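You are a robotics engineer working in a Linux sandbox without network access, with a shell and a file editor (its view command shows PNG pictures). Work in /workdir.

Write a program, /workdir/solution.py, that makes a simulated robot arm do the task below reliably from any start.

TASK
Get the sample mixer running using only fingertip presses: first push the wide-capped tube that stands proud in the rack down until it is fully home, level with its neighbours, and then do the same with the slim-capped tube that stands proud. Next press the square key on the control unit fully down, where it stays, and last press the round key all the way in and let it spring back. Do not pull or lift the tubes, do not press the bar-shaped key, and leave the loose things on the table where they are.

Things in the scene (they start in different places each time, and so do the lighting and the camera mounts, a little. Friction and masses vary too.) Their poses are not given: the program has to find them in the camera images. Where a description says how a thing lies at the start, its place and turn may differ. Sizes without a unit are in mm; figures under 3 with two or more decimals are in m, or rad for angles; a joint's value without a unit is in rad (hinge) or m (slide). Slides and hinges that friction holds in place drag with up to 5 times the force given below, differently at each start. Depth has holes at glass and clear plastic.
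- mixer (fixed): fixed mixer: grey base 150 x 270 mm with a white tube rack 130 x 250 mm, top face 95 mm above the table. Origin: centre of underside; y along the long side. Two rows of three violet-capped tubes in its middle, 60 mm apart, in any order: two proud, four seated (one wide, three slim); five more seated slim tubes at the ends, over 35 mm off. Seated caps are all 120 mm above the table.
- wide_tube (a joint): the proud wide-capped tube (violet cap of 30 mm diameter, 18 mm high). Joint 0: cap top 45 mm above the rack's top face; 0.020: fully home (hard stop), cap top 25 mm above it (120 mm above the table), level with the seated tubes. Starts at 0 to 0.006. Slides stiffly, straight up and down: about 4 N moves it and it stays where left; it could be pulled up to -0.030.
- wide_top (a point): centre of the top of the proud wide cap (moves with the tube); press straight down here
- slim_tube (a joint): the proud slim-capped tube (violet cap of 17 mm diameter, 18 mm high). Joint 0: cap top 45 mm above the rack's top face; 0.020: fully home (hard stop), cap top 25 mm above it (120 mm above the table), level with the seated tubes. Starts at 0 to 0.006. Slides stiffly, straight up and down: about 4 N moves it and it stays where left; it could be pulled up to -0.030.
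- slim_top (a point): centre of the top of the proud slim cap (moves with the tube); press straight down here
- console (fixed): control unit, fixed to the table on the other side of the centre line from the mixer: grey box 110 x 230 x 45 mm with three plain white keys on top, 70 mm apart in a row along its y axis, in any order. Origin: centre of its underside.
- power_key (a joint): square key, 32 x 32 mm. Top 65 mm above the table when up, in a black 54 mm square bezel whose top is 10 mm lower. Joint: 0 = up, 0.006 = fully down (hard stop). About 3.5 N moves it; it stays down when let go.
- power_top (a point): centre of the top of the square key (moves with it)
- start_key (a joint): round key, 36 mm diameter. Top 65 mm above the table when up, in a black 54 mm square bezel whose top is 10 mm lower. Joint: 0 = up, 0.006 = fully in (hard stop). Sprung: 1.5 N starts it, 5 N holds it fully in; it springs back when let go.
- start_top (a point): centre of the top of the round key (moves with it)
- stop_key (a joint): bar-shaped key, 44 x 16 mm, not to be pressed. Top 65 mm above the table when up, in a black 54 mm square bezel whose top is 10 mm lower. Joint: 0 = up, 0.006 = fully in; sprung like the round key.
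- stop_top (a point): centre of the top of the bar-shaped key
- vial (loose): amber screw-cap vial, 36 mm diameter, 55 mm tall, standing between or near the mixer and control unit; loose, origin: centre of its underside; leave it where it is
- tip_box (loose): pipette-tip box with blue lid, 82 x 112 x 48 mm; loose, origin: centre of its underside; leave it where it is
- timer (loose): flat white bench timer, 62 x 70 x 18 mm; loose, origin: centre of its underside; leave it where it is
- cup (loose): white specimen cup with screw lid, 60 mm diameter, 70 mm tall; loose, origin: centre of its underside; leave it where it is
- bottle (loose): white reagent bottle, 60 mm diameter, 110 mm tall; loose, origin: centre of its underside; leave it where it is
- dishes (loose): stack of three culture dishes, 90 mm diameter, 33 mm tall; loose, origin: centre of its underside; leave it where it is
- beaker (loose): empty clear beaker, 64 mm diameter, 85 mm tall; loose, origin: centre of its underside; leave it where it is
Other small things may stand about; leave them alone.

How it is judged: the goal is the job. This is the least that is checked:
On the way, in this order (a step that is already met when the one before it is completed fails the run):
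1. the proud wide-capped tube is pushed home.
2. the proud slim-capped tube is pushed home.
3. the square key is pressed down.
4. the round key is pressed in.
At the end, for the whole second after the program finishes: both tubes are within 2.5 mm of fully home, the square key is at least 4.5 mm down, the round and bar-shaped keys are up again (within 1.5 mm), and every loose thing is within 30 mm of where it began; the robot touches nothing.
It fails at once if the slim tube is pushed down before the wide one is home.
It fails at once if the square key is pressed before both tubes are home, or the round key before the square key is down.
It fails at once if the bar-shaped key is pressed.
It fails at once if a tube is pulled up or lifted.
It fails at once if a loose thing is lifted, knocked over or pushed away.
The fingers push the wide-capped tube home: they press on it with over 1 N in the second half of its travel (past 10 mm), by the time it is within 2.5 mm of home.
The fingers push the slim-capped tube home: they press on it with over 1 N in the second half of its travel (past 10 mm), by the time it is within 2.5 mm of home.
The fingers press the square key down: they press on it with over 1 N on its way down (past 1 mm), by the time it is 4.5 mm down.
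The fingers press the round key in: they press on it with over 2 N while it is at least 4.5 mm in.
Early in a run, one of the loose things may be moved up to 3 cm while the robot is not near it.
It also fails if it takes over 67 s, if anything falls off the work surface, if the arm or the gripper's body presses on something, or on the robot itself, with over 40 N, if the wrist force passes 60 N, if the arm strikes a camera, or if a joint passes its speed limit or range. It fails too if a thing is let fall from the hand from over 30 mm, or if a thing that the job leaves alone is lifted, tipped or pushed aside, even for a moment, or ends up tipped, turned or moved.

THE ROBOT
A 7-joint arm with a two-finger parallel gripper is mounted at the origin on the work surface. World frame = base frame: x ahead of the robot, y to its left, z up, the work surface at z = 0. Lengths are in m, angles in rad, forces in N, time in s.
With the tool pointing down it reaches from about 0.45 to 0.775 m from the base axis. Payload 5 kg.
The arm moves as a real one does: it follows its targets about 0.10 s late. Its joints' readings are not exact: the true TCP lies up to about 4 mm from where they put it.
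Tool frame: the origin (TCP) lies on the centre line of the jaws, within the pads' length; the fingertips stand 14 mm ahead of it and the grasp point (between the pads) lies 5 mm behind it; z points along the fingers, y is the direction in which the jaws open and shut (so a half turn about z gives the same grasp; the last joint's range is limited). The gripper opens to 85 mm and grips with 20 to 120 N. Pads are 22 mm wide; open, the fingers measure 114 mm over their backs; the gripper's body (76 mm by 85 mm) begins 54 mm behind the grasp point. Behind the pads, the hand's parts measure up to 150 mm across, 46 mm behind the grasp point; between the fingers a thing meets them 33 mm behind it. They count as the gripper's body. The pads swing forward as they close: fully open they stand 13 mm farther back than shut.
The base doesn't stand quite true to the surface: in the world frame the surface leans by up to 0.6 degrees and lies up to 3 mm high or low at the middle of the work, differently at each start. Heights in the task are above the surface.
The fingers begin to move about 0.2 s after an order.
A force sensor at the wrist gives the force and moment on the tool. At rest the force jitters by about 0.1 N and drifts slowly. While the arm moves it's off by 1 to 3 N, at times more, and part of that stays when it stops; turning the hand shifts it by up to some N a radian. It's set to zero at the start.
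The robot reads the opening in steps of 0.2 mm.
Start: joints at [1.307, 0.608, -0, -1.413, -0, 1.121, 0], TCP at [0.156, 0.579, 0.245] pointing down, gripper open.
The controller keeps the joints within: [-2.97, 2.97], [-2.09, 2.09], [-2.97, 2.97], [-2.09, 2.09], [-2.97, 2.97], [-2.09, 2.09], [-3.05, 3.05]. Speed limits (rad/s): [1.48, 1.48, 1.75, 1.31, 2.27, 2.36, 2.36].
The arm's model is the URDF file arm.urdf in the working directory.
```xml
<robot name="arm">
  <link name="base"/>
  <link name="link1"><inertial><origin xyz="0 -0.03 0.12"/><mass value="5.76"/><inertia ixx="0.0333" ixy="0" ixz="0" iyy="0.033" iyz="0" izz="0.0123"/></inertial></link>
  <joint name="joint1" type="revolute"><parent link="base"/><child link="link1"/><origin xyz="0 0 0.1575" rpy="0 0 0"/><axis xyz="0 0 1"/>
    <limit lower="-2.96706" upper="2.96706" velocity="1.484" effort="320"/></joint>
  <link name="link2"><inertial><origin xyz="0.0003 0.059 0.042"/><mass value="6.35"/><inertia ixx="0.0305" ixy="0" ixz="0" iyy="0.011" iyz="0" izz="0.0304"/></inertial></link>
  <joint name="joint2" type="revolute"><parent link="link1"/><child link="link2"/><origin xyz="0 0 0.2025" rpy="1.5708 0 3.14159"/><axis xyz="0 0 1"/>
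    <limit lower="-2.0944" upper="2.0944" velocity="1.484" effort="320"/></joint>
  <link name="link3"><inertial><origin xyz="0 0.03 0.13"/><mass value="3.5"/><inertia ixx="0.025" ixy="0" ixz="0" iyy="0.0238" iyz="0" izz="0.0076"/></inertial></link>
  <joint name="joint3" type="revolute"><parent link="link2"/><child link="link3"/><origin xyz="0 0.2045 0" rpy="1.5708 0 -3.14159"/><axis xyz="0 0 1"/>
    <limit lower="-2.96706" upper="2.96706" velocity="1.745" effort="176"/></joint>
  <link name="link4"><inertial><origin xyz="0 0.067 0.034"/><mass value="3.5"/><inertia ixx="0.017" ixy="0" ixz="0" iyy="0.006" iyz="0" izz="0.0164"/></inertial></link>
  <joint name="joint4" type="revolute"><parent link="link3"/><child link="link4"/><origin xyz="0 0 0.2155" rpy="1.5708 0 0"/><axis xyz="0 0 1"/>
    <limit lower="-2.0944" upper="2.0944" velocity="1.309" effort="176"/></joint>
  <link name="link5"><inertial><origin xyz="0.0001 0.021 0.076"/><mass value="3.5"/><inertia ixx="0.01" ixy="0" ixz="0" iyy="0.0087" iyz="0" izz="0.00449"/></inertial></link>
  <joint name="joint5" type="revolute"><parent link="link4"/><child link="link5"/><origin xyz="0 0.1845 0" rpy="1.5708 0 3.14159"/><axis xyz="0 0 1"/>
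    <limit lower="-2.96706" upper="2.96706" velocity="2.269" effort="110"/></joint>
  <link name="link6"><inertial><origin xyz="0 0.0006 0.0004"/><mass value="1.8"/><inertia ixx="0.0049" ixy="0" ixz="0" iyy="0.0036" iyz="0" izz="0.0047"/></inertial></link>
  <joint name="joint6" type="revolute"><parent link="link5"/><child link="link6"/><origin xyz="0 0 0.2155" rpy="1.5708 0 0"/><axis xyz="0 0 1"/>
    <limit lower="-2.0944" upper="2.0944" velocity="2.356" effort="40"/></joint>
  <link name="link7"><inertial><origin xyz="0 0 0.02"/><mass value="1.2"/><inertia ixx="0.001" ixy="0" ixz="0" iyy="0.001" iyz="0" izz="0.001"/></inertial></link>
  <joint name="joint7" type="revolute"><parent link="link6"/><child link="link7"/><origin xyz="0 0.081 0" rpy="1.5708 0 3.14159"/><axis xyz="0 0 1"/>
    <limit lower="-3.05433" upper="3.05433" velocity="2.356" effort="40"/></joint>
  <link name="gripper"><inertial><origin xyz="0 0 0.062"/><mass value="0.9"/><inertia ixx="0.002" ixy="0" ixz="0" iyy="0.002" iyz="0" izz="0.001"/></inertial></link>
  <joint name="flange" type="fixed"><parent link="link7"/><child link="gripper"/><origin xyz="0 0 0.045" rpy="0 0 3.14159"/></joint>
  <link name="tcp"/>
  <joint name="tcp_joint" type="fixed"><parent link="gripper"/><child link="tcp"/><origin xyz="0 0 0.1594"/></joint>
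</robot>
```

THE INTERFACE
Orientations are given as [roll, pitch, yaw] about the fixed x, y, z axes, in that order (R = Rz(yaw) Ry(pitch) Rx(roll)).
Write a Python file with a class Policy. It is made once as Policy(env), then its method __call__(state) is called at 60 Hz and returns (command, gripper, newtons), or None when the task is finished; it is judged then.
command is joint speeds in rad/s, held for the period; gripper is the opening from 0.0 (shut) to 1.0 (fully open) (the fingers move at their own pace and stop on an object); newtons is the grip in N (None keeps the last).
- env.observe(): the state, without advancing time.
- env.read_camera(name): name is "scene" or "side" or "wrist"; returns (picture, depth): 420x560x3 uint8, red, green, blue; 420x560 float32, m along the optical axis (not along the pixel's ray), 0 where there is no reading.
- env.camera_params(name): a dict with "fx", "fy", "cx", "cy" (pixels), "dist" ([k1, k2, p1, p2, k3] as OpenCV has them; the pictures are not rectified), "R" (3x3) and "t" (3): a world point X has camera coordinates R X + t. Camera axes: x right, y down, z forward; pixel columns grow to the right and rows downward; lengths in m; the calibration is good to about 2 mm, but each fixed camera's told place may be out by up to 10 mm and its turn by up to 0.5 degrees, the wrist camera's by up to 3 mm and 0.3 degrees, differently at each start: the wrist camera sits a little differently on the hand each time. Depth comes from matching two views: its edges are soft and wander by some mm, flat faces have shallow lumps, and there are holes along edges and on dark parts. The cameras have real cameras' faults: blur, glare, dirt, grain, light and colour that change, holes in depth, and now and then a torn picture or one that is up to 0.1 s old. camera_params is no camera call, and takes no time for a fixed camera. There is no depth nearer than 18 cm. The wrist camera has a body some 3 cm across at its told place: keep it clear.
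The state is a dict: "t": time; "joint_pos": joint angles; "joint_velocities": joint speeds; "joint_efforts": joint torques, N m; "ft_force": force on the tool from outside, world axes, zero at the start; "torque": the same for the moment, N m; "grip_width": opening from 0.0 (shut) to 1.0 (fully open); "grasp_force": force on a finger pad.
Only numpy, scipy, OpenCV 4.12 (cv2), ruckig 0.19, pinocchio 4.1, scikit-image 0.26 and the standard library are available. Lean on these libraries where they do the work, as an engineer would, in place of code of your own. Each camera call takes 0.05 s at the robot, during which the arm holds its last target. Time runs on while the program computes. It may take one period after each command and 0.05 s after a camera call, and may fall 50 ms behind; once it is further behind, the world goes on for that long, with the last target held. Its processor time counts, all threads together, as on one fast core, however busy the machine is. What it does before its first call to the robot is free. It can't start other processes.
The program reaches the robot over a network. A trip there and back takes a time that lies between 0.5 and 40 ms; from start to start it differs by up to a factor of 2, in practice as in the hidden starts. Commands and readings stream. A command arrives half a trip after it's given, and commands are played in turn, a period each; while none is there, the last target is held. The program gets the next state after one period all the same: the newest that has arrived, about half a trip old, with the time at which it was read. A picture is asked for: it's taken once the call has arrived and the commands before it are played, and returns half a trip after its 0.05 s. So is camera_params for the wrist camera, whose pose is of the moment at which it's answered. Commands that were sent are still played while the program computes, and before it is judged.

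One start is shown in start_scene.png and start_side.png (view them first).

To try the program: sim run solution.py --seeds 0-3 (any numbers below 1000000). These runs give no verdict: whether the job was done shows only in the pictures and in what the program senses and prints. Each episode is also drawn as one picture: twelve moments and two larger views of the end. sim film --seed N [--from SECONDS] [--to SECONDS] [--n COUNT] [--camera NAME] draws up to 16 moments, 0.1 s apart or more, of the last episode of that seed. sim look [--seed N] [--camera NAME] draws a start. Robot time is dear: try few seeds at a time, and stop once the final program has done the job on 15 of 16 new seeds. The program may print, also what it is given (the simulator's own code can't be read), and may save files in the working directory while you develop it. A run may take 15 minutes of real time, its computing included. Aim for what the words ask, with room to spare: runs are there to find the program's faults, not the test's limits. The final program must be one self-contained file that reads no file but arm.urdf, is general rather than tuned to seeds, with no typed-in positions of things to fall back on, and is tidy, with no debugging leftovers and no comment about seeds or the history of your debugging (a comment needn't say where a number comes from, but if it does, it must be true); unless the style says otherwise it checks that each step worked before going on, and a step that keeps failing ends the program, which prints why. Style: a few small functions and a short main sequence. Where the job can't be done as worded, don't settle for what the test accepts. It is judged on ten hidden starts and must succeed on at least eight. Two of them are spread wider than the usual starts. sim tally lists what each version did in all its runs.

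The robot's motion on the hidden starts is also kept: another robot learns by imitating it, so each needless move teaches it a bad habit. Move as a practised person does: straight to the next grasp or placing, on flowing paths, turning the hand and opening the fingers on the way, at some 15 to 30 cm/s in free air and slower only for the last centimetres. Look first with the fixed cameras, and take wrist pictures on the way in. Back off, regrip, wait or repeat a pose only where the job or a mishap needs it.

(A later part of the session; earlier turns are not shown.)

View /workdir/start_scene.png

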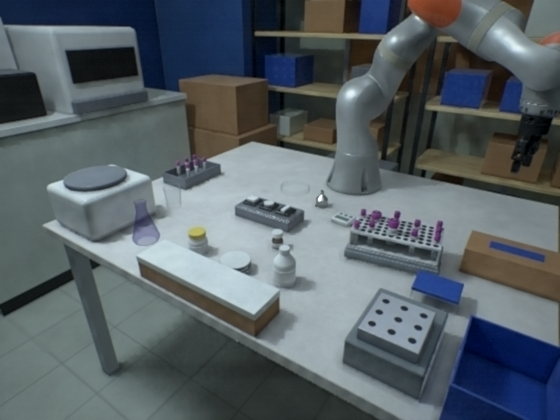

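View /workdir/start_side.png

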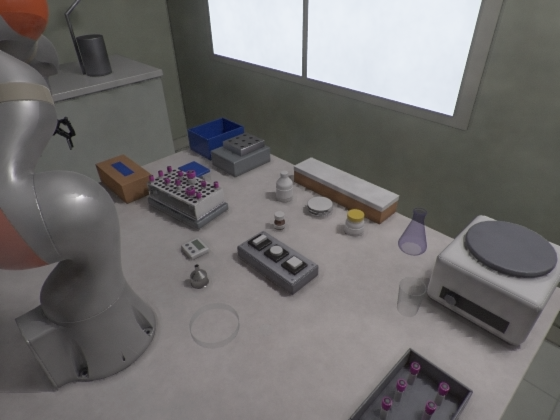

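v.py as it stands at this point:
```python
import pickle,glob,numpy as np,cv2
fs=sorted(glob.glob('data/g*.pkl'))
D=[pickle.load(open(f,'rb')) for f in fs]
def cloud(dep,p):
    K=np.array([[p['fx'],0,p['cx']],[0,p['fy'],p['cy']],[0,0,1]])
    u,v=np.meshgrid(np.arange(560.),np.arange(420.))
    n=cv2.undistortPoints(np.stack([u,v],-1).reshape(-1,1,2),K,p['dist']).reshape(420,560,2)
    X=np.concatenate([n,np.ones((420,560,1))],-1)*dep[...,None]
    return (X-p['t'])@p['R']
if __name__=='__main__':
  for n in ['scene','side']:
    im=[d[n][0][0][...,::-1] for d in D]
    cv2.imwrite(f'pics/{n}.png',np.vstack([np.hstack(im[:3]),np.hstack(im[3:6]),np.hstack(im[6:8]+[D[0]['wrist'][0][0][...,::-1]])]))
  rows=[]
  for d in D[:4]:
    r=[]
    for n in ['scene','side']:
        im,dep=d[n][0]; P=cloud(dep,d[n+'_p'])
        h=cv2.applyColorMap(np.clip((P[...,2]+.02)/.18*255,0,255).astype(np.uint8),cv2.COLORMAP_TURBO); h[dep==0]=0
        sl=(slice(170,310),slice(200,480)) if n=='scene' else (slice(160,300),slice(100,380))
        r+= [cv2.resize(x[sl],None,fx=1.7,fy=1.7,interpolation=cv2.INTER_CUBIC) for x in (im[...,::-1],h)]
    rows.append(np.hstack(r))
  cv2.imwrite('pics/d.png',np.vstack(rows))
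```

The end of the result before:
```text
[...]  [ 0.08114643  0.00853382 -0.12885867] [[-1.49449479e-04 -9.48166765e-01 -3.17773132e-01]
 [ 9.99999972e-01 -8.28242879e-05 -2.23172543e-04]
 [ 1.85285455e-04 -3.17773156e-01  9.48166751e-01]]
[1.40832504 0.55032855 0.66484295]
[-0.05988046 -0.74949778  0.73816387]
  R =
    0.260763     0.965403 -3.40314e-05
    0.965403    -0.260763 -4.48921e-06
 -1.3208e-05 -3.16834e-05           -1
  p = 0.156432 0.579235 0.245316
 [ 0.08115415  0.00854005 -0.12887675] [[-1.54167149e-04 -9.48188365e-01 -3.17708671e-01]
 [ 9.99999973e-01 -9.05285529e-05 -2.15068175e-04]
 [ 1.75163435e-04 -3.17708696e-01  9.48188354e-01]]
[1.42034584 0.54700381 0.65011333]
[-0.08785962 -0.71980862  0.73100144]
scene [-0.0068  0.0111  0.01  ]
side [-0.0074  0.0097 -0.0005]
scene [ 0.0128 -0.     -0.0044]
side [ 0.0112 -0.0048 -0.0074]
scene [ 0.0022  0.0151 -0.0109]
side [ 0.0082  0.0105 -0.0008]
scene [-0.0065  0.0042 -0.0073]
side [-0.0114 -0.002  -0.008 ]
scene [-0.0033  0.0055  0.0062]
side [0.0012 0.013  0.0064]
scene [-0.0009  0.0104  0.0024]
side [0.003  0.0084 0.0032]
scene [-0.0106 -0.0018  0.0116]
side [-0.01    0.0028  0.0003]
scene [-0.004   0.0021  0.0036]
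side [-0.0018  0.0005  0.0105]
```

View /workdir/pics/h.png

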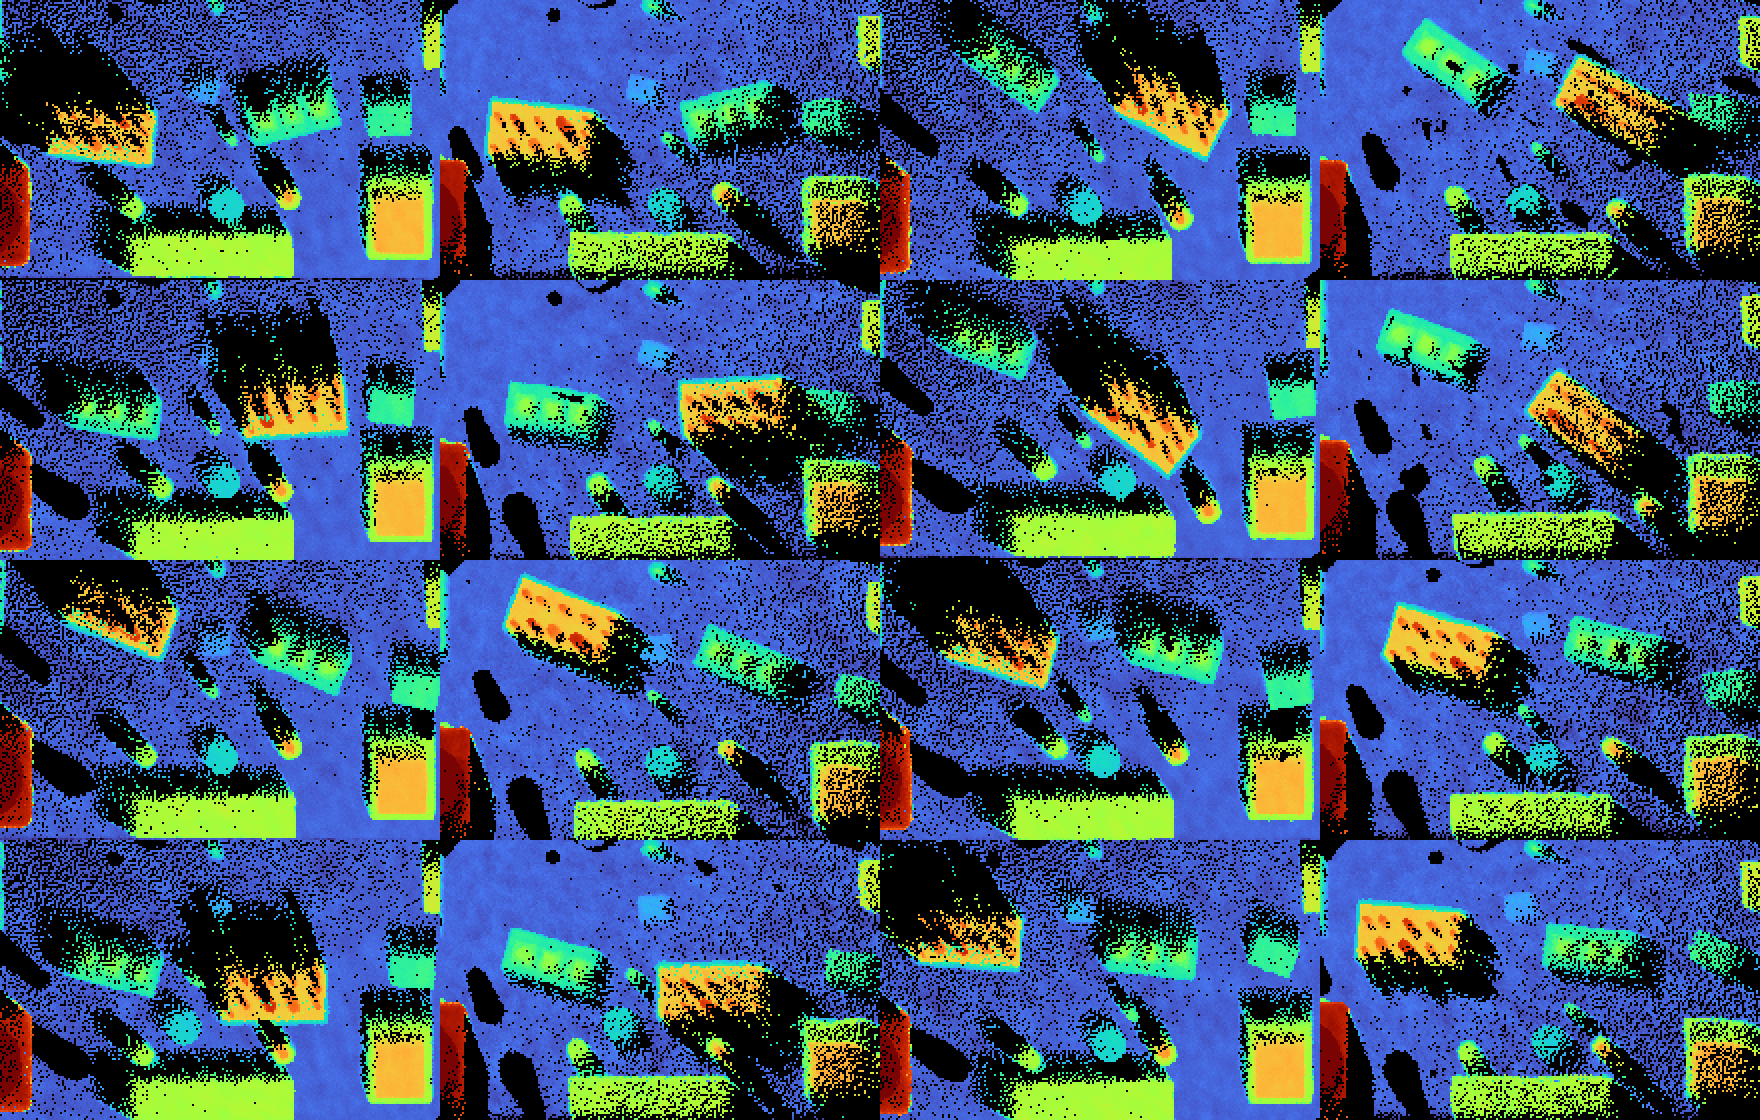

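```bash
cd /workdir; cat > core.py <<'E'
import cv2
import numpy as np
import pinocchio as pin
from ruckig import InputParameter, Ruckig, Trajectory
from scipy.interpolate import BPoly
from scipy.spatial.transform import Rotation

cv2.setNumThreads(1)
DT = 1 / 60
UP = np.array([0.0, 0.0, 1.0])
TIP = 0.014
CELL = 0.005
MAP_LOW, MAP_SHAPE = np.array([0.15, -0.65]), (150, 260)

class Failure(Exception):
    pass

def pixel_rays(cam, step=1):
    K = np.array([[cam["fx"], 0, cam["cx"]], [0, cam["fy"], cam["cy"]], [0, 0, 1]])
    pixels = np.stack(np.meshgrid(np.arange(560.0), np.arange(420.0)), -1)
    flat = cv2.undistortPoints(pixels.reshape(-1, 1, 2), K, cam["dist"]).reshape(420, 560, 2)
    return np.dstack([flat, np.ones((420, 560))])

def height_map(views):
    heights = np.full(MAP_SHAPE, np.nan)
    for depth, cam in views:
        points = ((pixel_rays(cam) * depth[..., None])[depth > 0] - cam["t"]) @ cam["R"]
        cells = np.floor((points[:, :2] - MAP_LOW) / CELL).astype(int)
        inside = np.all((cells >= 0) & (cells < MAP_SHAPE), 1) & (np.abs(points[:, 2] - 0.08) < 0.12)
        points, cells = points[inside], cells[inside]
        basis = np.c_[points[:, :2], np.ones(len(points))]
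        above = points[:, 2] - np.median(points[points[:, 2] < 0.03, 2])
        for tolerance in (0.012, 0.008, 0.006):
            table = np.abs(above) < tolerance
            above = points[:, 2] - basis @ np.linalg.lstsq(basis[table], points[table, 2], rcond=None)[0]
        np.fmax.at(heights, tuple(cells.T), above)
    return heights

def find_box(heights, size, band):
    on_top = (heights > band[0]) & (heights < band[1])
    evidence = on_top.astype(np.float32) - (np.isfinite(heights) & ~on_top)
    x, y = np.mgrid[-36:37, -36:37] * CELL
    centres = MAP_LOW + (np.moveaxis(np.indices(MAP_SHAPE), 0, -1) + 0.5) * CELL
    radius = np.linalg.norm(centres, axis=-1)
    best = (-np.inf,)
    for yaw in np.radians(np.arange(-90, 90, 5)):
        c, s = np.cos(yaw), np.sin(yaw)
        outside = np.maximum(np.abs(c * x + s * y) - size[0] / 2, np.abs(c * y - s * x) - size[1] / 2)
        inner, rim = outside < 0, (outside > 0.005) & (outside < 0.025)
        kernel = (0.7 * inner / inner.sum() - 0.3 * rim / rim.sum()).astype(np.float32)
        score = cv2.filter2D(evidence, -1, kernel, borderType=cv2.BORDER_CONSTANT)
        score[(radius < 0.38) | (radius > 0.82)] = -1
        cell = np.unravel_index(score.argmax(), MAP_SHAPE)
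        if score[cell] > best[0]:
            best = (score[cell], centres[cell], yaw)
    return best

class Arm:
    def __init__(self, state):
        self.model = pin.buildModelFromUrdf("arm.urdf")
        self.data = self.model.createData()
        self.frame = self.model.getFrameId("tcp")
        self.state = state
        self.joints = np.array(state["joint_pos"])
        pose = self.pose(self.joints)
        self.tip = pose.act(TIP * UP)
        self.yaw = np.arctan2(pose.rotation[1, 0], pose.rotation[0, 0])

    def pose(self, joints):
        pin.framesForwardKinematics(self.model, self.data, joints)
        return self.data.oMf[self.frame].copy()

    def step(self, tip, yaw):
        goal = pin.SE3(pin.rpy.rpyToMatrix(np.pi, 0, yaw), tip + TIP * UP)
        joints, used = self.joints.copy(), [0, 1, 3, 4, 5, 6]
        for _ in range(2):
            error = pin.log6(self.pose(joints).actInv(goal)).vector
            jacobian = pin.computeFrameJacobian(self.model, self.data, joints, self.frame)
            joints[used] += np.linalg.solve(jacobian[:, used], error)
        speeds = (joints - self.joints) / DT
        self.joints, self.tip, self.yaw = joints, tip, yaw
        yield speeds

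    def glide(self, controls, yaw, end_speed=0.0):
        curve = BPoly(np.array([self.tip, *controls])[:, None], [0, 1])(np.linspace(0, 1, 400))
        arc = np.r_[0, np.cumsum(np.linalg.norm(np.diff(curve, axis=0), axis=1))]
        request, timing = InputParameter(1), Trajectory(1)
        request.target_position, request.target_velocity = [arc[-1]], [end_speed]
        request.max_velocity, request.max_acceleration, request.max_jerk = [0.28], [0.7], [5.0]
        Ruckig(1).calculate(request, timing)
        start_yaw = self.yaw
        for t in np.linspace(0, timing.duration, int(timing.duration / DT) + 2)[1:]:
            s = timing.at_time(t)[0][0]
            share = s / arc[-1]
            yield from self.step(np.array([np.interp(s, arc, axis) for axis in curve.T]),
                                 start_yaw + (yaw - start_yaw) * share * share * (3 - 2 * share))
E
cat > t.py <<'E'
from v import D
from core import *
import time
for d in D:
    t=time.process_time()
    H=height_map([(d[n][0][1],d[n+'_p']) for n in ['scene','side']]); t1=time.process_time()
    print(find_box(H,(.13,.25),(.08,.15)),find_box(H,(.11,.23),(.033,.07)),t1-t,time.process_time()-t1)
E
python3 t.py
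cat core.py - > probe.py <<'E'
import pickle,time,os
class Policy:
    def __init__(s, env):
        s.env=env; s.arm=Arm(env.observe()); s.g=s.run(); s.log=[]; s.pics=[]
    def snap(s,tag):
        t=s.arm.state['t']
        s.pics.append((tag,*s.env.read_camera('wrist'),s.env.camera_params('wrist'),t,s.arm.tip,s.arm.yaw))
    def run(s):
        env,arm=s.env,s.arm
        H=height_map([(env.read_camera(n)[1],env.camera_params(n)) for n in ['scene','side']])
        s.b=[find_box(H,(.13,.25),(.08,.15)),find_box(H,(.11,.23),(.033,.07))]
        for (sc,c,yaw),z,tag in zip(s.b,(.23,.18),'mc'):
            ax=np.array([-np.sin(yaw),np.cos(yaw)])
            g=np.r_[c+ax*np.clip((arm.tip[:2]-c)@ax,-.06,.06),z]
            a,b=arm.tip[:2],g[:2]
            mid=(a+b)/2; r=(np.linalg.norm(a)+np.linalg.norm(b))/2
            mid=mid*r*r/(mid@mid)
            yield from arm.glide([np.r_[mid,.23],g],yaw)
            for k in range(3):
                for _ in range(6): yield from arm.step(arm.tip,arm.yaw)
                s.snap(tag)
    def __call__(s, st):
        s.arm.state=st
        v=next(s.g,None)
        s.log.append((st,s.arm.tip.copy(),s.arm.pose(st['joint_pos']).act(TIP*UP)))
        if v is None:
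            k=len([f for f in os.listdir('data') if f.startswith('p')])
            pickle.dump((s.log,s.pics,s.b),open('data/p%02d.pkl'%k,'wb')); return None
        return v,0.0,60
E
sim run probe.py --seeds 0-5
```

```text
(np.float32(0.8750655), array([ 0.5825, -0.2975]), np.float64(-0.08726646259971647)) (np.float32(0.91763175), array([0.5325, 0.1775]), np.float64(0.2617993877991494)) 0.26571362799999987 0.3917413150000002
(np.float32(0.8686172), array([0.5675, 0.1825]), np.float64(0.08726646259971647)) (np.float32(0.93455684), array([ 0.5775, -0.2675]), np.float64(-0.17453292519943295)) 0.24030054900000009 0.38758630799999993
(np.float32(0.86523503), array([ 0.4025, -0.2475]), np.float64(-0.3490658503988659)) (np.float32(0.8354803), array([0.5025, 0.2075]), np.float64(-0.3490658503988659)) 0.233043887 0.3884798869999999
(np.float32(0.85433114), array([0.6325, 0.1325]), np.float64(0.0)) (np.float32(0.92689204), array([ 0.5575, -0.2675]), np.float64(-0.2617993877991494)) 0.2285940649999998 0.39459181500000007
(np.float32(0.8333411), array([0.5175, 0.1775]), np.float64(-0.4363323129985824)) (np.float32(0.89088935), array([ 0.4125, -0.2225]), np.float64(-0.6108652381980153)) 0.22690359900000034 0.39455506500000004
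(np.float32(0.88352436), array([0.6025, 0.1075]), np.float64(-0.6108652381980153)) (np.float32(0.91994834), array([ 0.4125, -0.2825]), np.float64(-0.3490658503988659)) 0.22838197999999998 0.39133904100000017
(np.float32(0.9023892), array([ 0.4675, -0.2475]), np.float64(-0.2617993877991494)) (np.float32(0.91053414), array([0.4725, 0.1825]), np.float64(-0.2617993877991494)) 0.2185946559999996 0.3912507920000001
(np.float32(0.92253256), array([ 0.4875, -0.3275]), np.float64(-0.08726646259971647)) (np.float32(0.91811424), array([0.5275, 0.1275]), np.float64(-0.08726646259971647)) 0.226778339 0.39207935199999966
seed 0: ran (8.99 s, 0.25 s of it while the program computed)
  peaks (forces smoothed over 0.04 s; joint_speed as a share of its limit): {'wrist_N': 1.47, 'joint_speed': 0.31}
seed 1: ran (7.55 s, 0.24 s of it while the program computed)
  peaks (forces smoothed over 0.04 s; joint_speed as a share of its limit): {'wrist_N': 1.47, 'joint_speed': 0.31}
seed 2: ran (8.47 s, 0.25 s of it while the program computed)
  peaks (forces smoothed over 0.04 s; joint_speed as a share of its limit): {'wrist_N': 1.47, 'joint_speed': 0.4}
seed 3: ran (7.39 s, 0.25 s of it while the program computed)
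  peaks (forces smoothed over 0.04 s; joint_speed as a share of its limit): {'wrist_N': 1.47, 'joint_speed': 0.31}
seed 4: ran (8.42 s, 0.23 s of it while the program computed)
  peaks (forces smoothed over 0.04 s; joint_speed as a share of its limit): {'wrist_N': 1.48, 'joint_speed': 0.37}
seed 5: ran (7.26 s, 0.23 s of it while the program computed)
  peaks (forces smoothed over 0.04 s; joint_speed as a share of its limit): {'wrist_N': 1.47, 'joint_speed': 0.39}
seed 0 drawn, picture: /workdir/pics/film_14_0.png
seed 1 drawn, picture: /workdir/pics/film_14_1.png
seed 2 drawn, picture: /workdir/pics/film_14_2.png
seed 3 drawn, picture: /workdir/pics/film_14_3.png
seed 4 drawn, picture: /workdir/pics/film_14_4.png
seed 5 drawn, picture: /workdir/pics/film_14_5.png
6 run
```

```bash
cd /workdir; cat > w.py <<'E'
from v import *
Ps=[pickle.load(open(f,'rb')) for f in sorted(glob.glob('data/p*.pkl'))]
for tag,k,lo,hi in (('m',2,.08,.15),('c',5,.03,.08)):
    T=[]
    for log,pics,b in Ps:
        _,im,dep,p,*_=pics[k]; P=cloud(dep,p)
        h=cv2.applyColorMap(np.clip((P[...,2]-lo)/(hi-lo)*255,0,255).astype(np.uint8),cv2.COLORMAP_TURBO); h[dep==0]=0
        T.append(np.vstack([im[40:340,:,::-1],h[40:340]]))
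    cv2.imwrite(f'pics/w{tag}.png',np.vstack([np.hstack(T[:3]),np.hstack(T[3:6])]))
log,pics,b=Ps[0]
for st,c,m in log[::8]: print(round(st['t'],3),c.round(4),((m-c)*1000).round(1),st['ft_force'].round(1),round(st['grip_width'],3))
for x in pics: print(x[4],(-x[3]['R'].T@x[3]['t']).round(4))
E
python3 w.py
```

View /workdir/pics/wm.png

View /workdir/pics/wc.png

```text
0.0 [0.1564 0.5792 0.2313] [-0.  0.  0.] [0. 0. 0.] 1.001
0.5 [0.1591 0.5785 0.2313] [-2.5  0.6 -0. ] [-0.6 -0.1  0. ] 1.001
0.633 [0.1723 0.575  0.2312] [-11.6   3.1   0.1] [-1.4  0.3  0.7] 0.923
0.767 [0.1972 0.5677 0.2311] [-21.9   6.5   0.1] [-1.9  0.3 -0.9] 0.705
0.9 [0.231  0.5561 0.231 ] [-29.4  10.2   0.1] [-0.6  1.9 -0.9] 0.47
1.033 [0.2655 0.5421 0.2308] [-30.1  12.4   0.1] [-0.7  1.4 -1.5] 0.22
1.167 [0.2991 0.526  0.2307] [-29.4  14.2   0.1] [ 0.3  1.1 -0.4] 0.004
1.3 [0.3316 0.5079 0.2306] [-28.4  16.    0.1] [ 0.  -0.5 -0.2] 0.0
1.433 [0.363  0.4878 0.2305] [-27.4  17.8   0.1] [1.2 0.8 1.1] 0.0
1.567 [0.3929 0.4656 0.2304] [-26.1  19.6   0.1] [-0.1 -1.3  0.2] 0.0
1.7 [0.4212 0.4414 0.2303] [-24.7  21.3   0.1] [1.1 0.5 1.7] 0.0
1.833 [0.4478 0.4153 0.2302] [-23.2  22.9   0. ] [ 0.1 -2.   0.5] 0.0
1.967 [0.4726 0.3875 0.2301] [-21.6  24.5   0.1] [ 0.7 -0.9 -0.4] 0.0
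2.1 [0.4955 0.3581 0.2301] [-20.   25.8   0.1] [-1.2  0.   0.5] 0.0
2.233 [0.5165 0.3274 0.23  ] [-18.3  27.    0. ] [ 1.  -0.8  0.5] 0.0
2.367 [0.5355 0.2955 0.23  ] [-16.6  27.9   0. ] [0.8 1.4 0.1] 0.0
2.5 [0.5503 0.2675 0.23  ] [-12.8  24.4   0. ] [ 0.2 -1.8 -0.4] 0.0
2.633 [0.5589 0.2496 0.23  ] [-7.5 15.6 -0. ] [ 2.1 -0.9 -1.7] 0.0
2.767 [0.5621 0.2427 0.23  ] [-2.7  6.  -0. ] [ 0.8 -1.8 -0.4] 0.0
2.9 [0.5623 0.2423 0.23  ] [-0.2  0.5  0. ] [ 0.1 -0.7 -0.4] 0.0
3.1 [0.5623 0.2423 0.23  ] [-0. -0.  0.] [-0.  -0.2 -0.2] 0.0
3.3 [0.5623 0.2423 0.23  ] [-0.  0. -0.] [ 0.1 -0.2 -0.2] 0.0
3.5 [0.5634 0.2397 0.23  ] [-1.1  2.4 -0. ] [-0.2  0.2 -0.2] 0.0
3.633 [0.5688 0.2274 0.2299] [-4.8 10.9  0. ] [-0.2  1.  -0.3] 0.0
3.767 [0.5786 0.2034 0.2296] [-8.5 21.   0.3] [-0.1  1.6  1. ] 0.0
3.9 [0.5904 0.17   0.2287] [-10.2  29.2   0.8] [0.1 1.2 0.3] 0.0
4.033 [0.6009 0.1344 0.2271] [-9.  31.2  1.4] [ 1.  -0.8 -0. ] 0.0
4.167 [0.6092 0.0983 0.2248] [-7.1 31.7  2. ] [ 0.9  0.2 -0.7] 0.0
4.3 [0.6152 0.0618 0.2219] [-5.1 32.   2.6] [ 1.2 -0.3  0.2] 0.0
4.433 [0.6189 0.025  0.2182] [-3.1 32.2  3.2] [-0.3  0.3  0.7] 0.0
4.567 [ 0.6202 -0.0119  0.2139] [-1.1 32.3  3.7] [0.2 0.6 0.5] 0.0
4.7 [ 0.6192 -0.0487  0.209 ] [ 1.  32.2  4.3] [1.1 0.2 0.9] 0.0
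4.833 [ 0.6159 -0.0852  0.2034] [ 3.  32.   4.9] [-0.2  1.3 -1.8] 0.0
4.967 [ 0.6104 -0.1214  0.1973] [ 5.  31.7  5.4] [-0.2 -0.3 -0.6] 0.0
5.1 [ 0.6028 -0.1568  0.1907] [ 6.8 30.9  5.8] [-0.2 -1.6 -0.4] 0.0
5.233 [ 0.5951 -0.1855  0.1849] [ 6.8 24.9  5. ] [-0.3 -3.4  0.3] 0.0
5.367 [ 0.5899 -0.2025  0.1813] [ 4.6 14.8  3.2] [ 0.8 -1.5  0.1] 0.0
5.5 [ 0.588  -0.2082  0.18  ] [1.6 5.  1.1] [-0.6 -1.7 -0.6] 0.0
5.633 [ 0.5879 -0.2084  0.18  ] [0.1 0.3 0.1] [-0.1 -0.6 -0.2] 0.0
5.842 [ 0.5879 -0.2084  0.18  ] [-0. -0.  0.] [ 0.1 -0.2 -0.2] 0.0
2.9667 [0.6439 0.2408 0.3729]
3.1333 [0.6439 0.2408 0.3729]
3.3 [0.6439 0.2408 0.3729]
5.6833 [ 0.6664 -0.2309  0.3229]
5.8583 [ 0.6664 -0.2309  0.3229]
6.025 [ 0.6664 -0.2309  0.3229]
```

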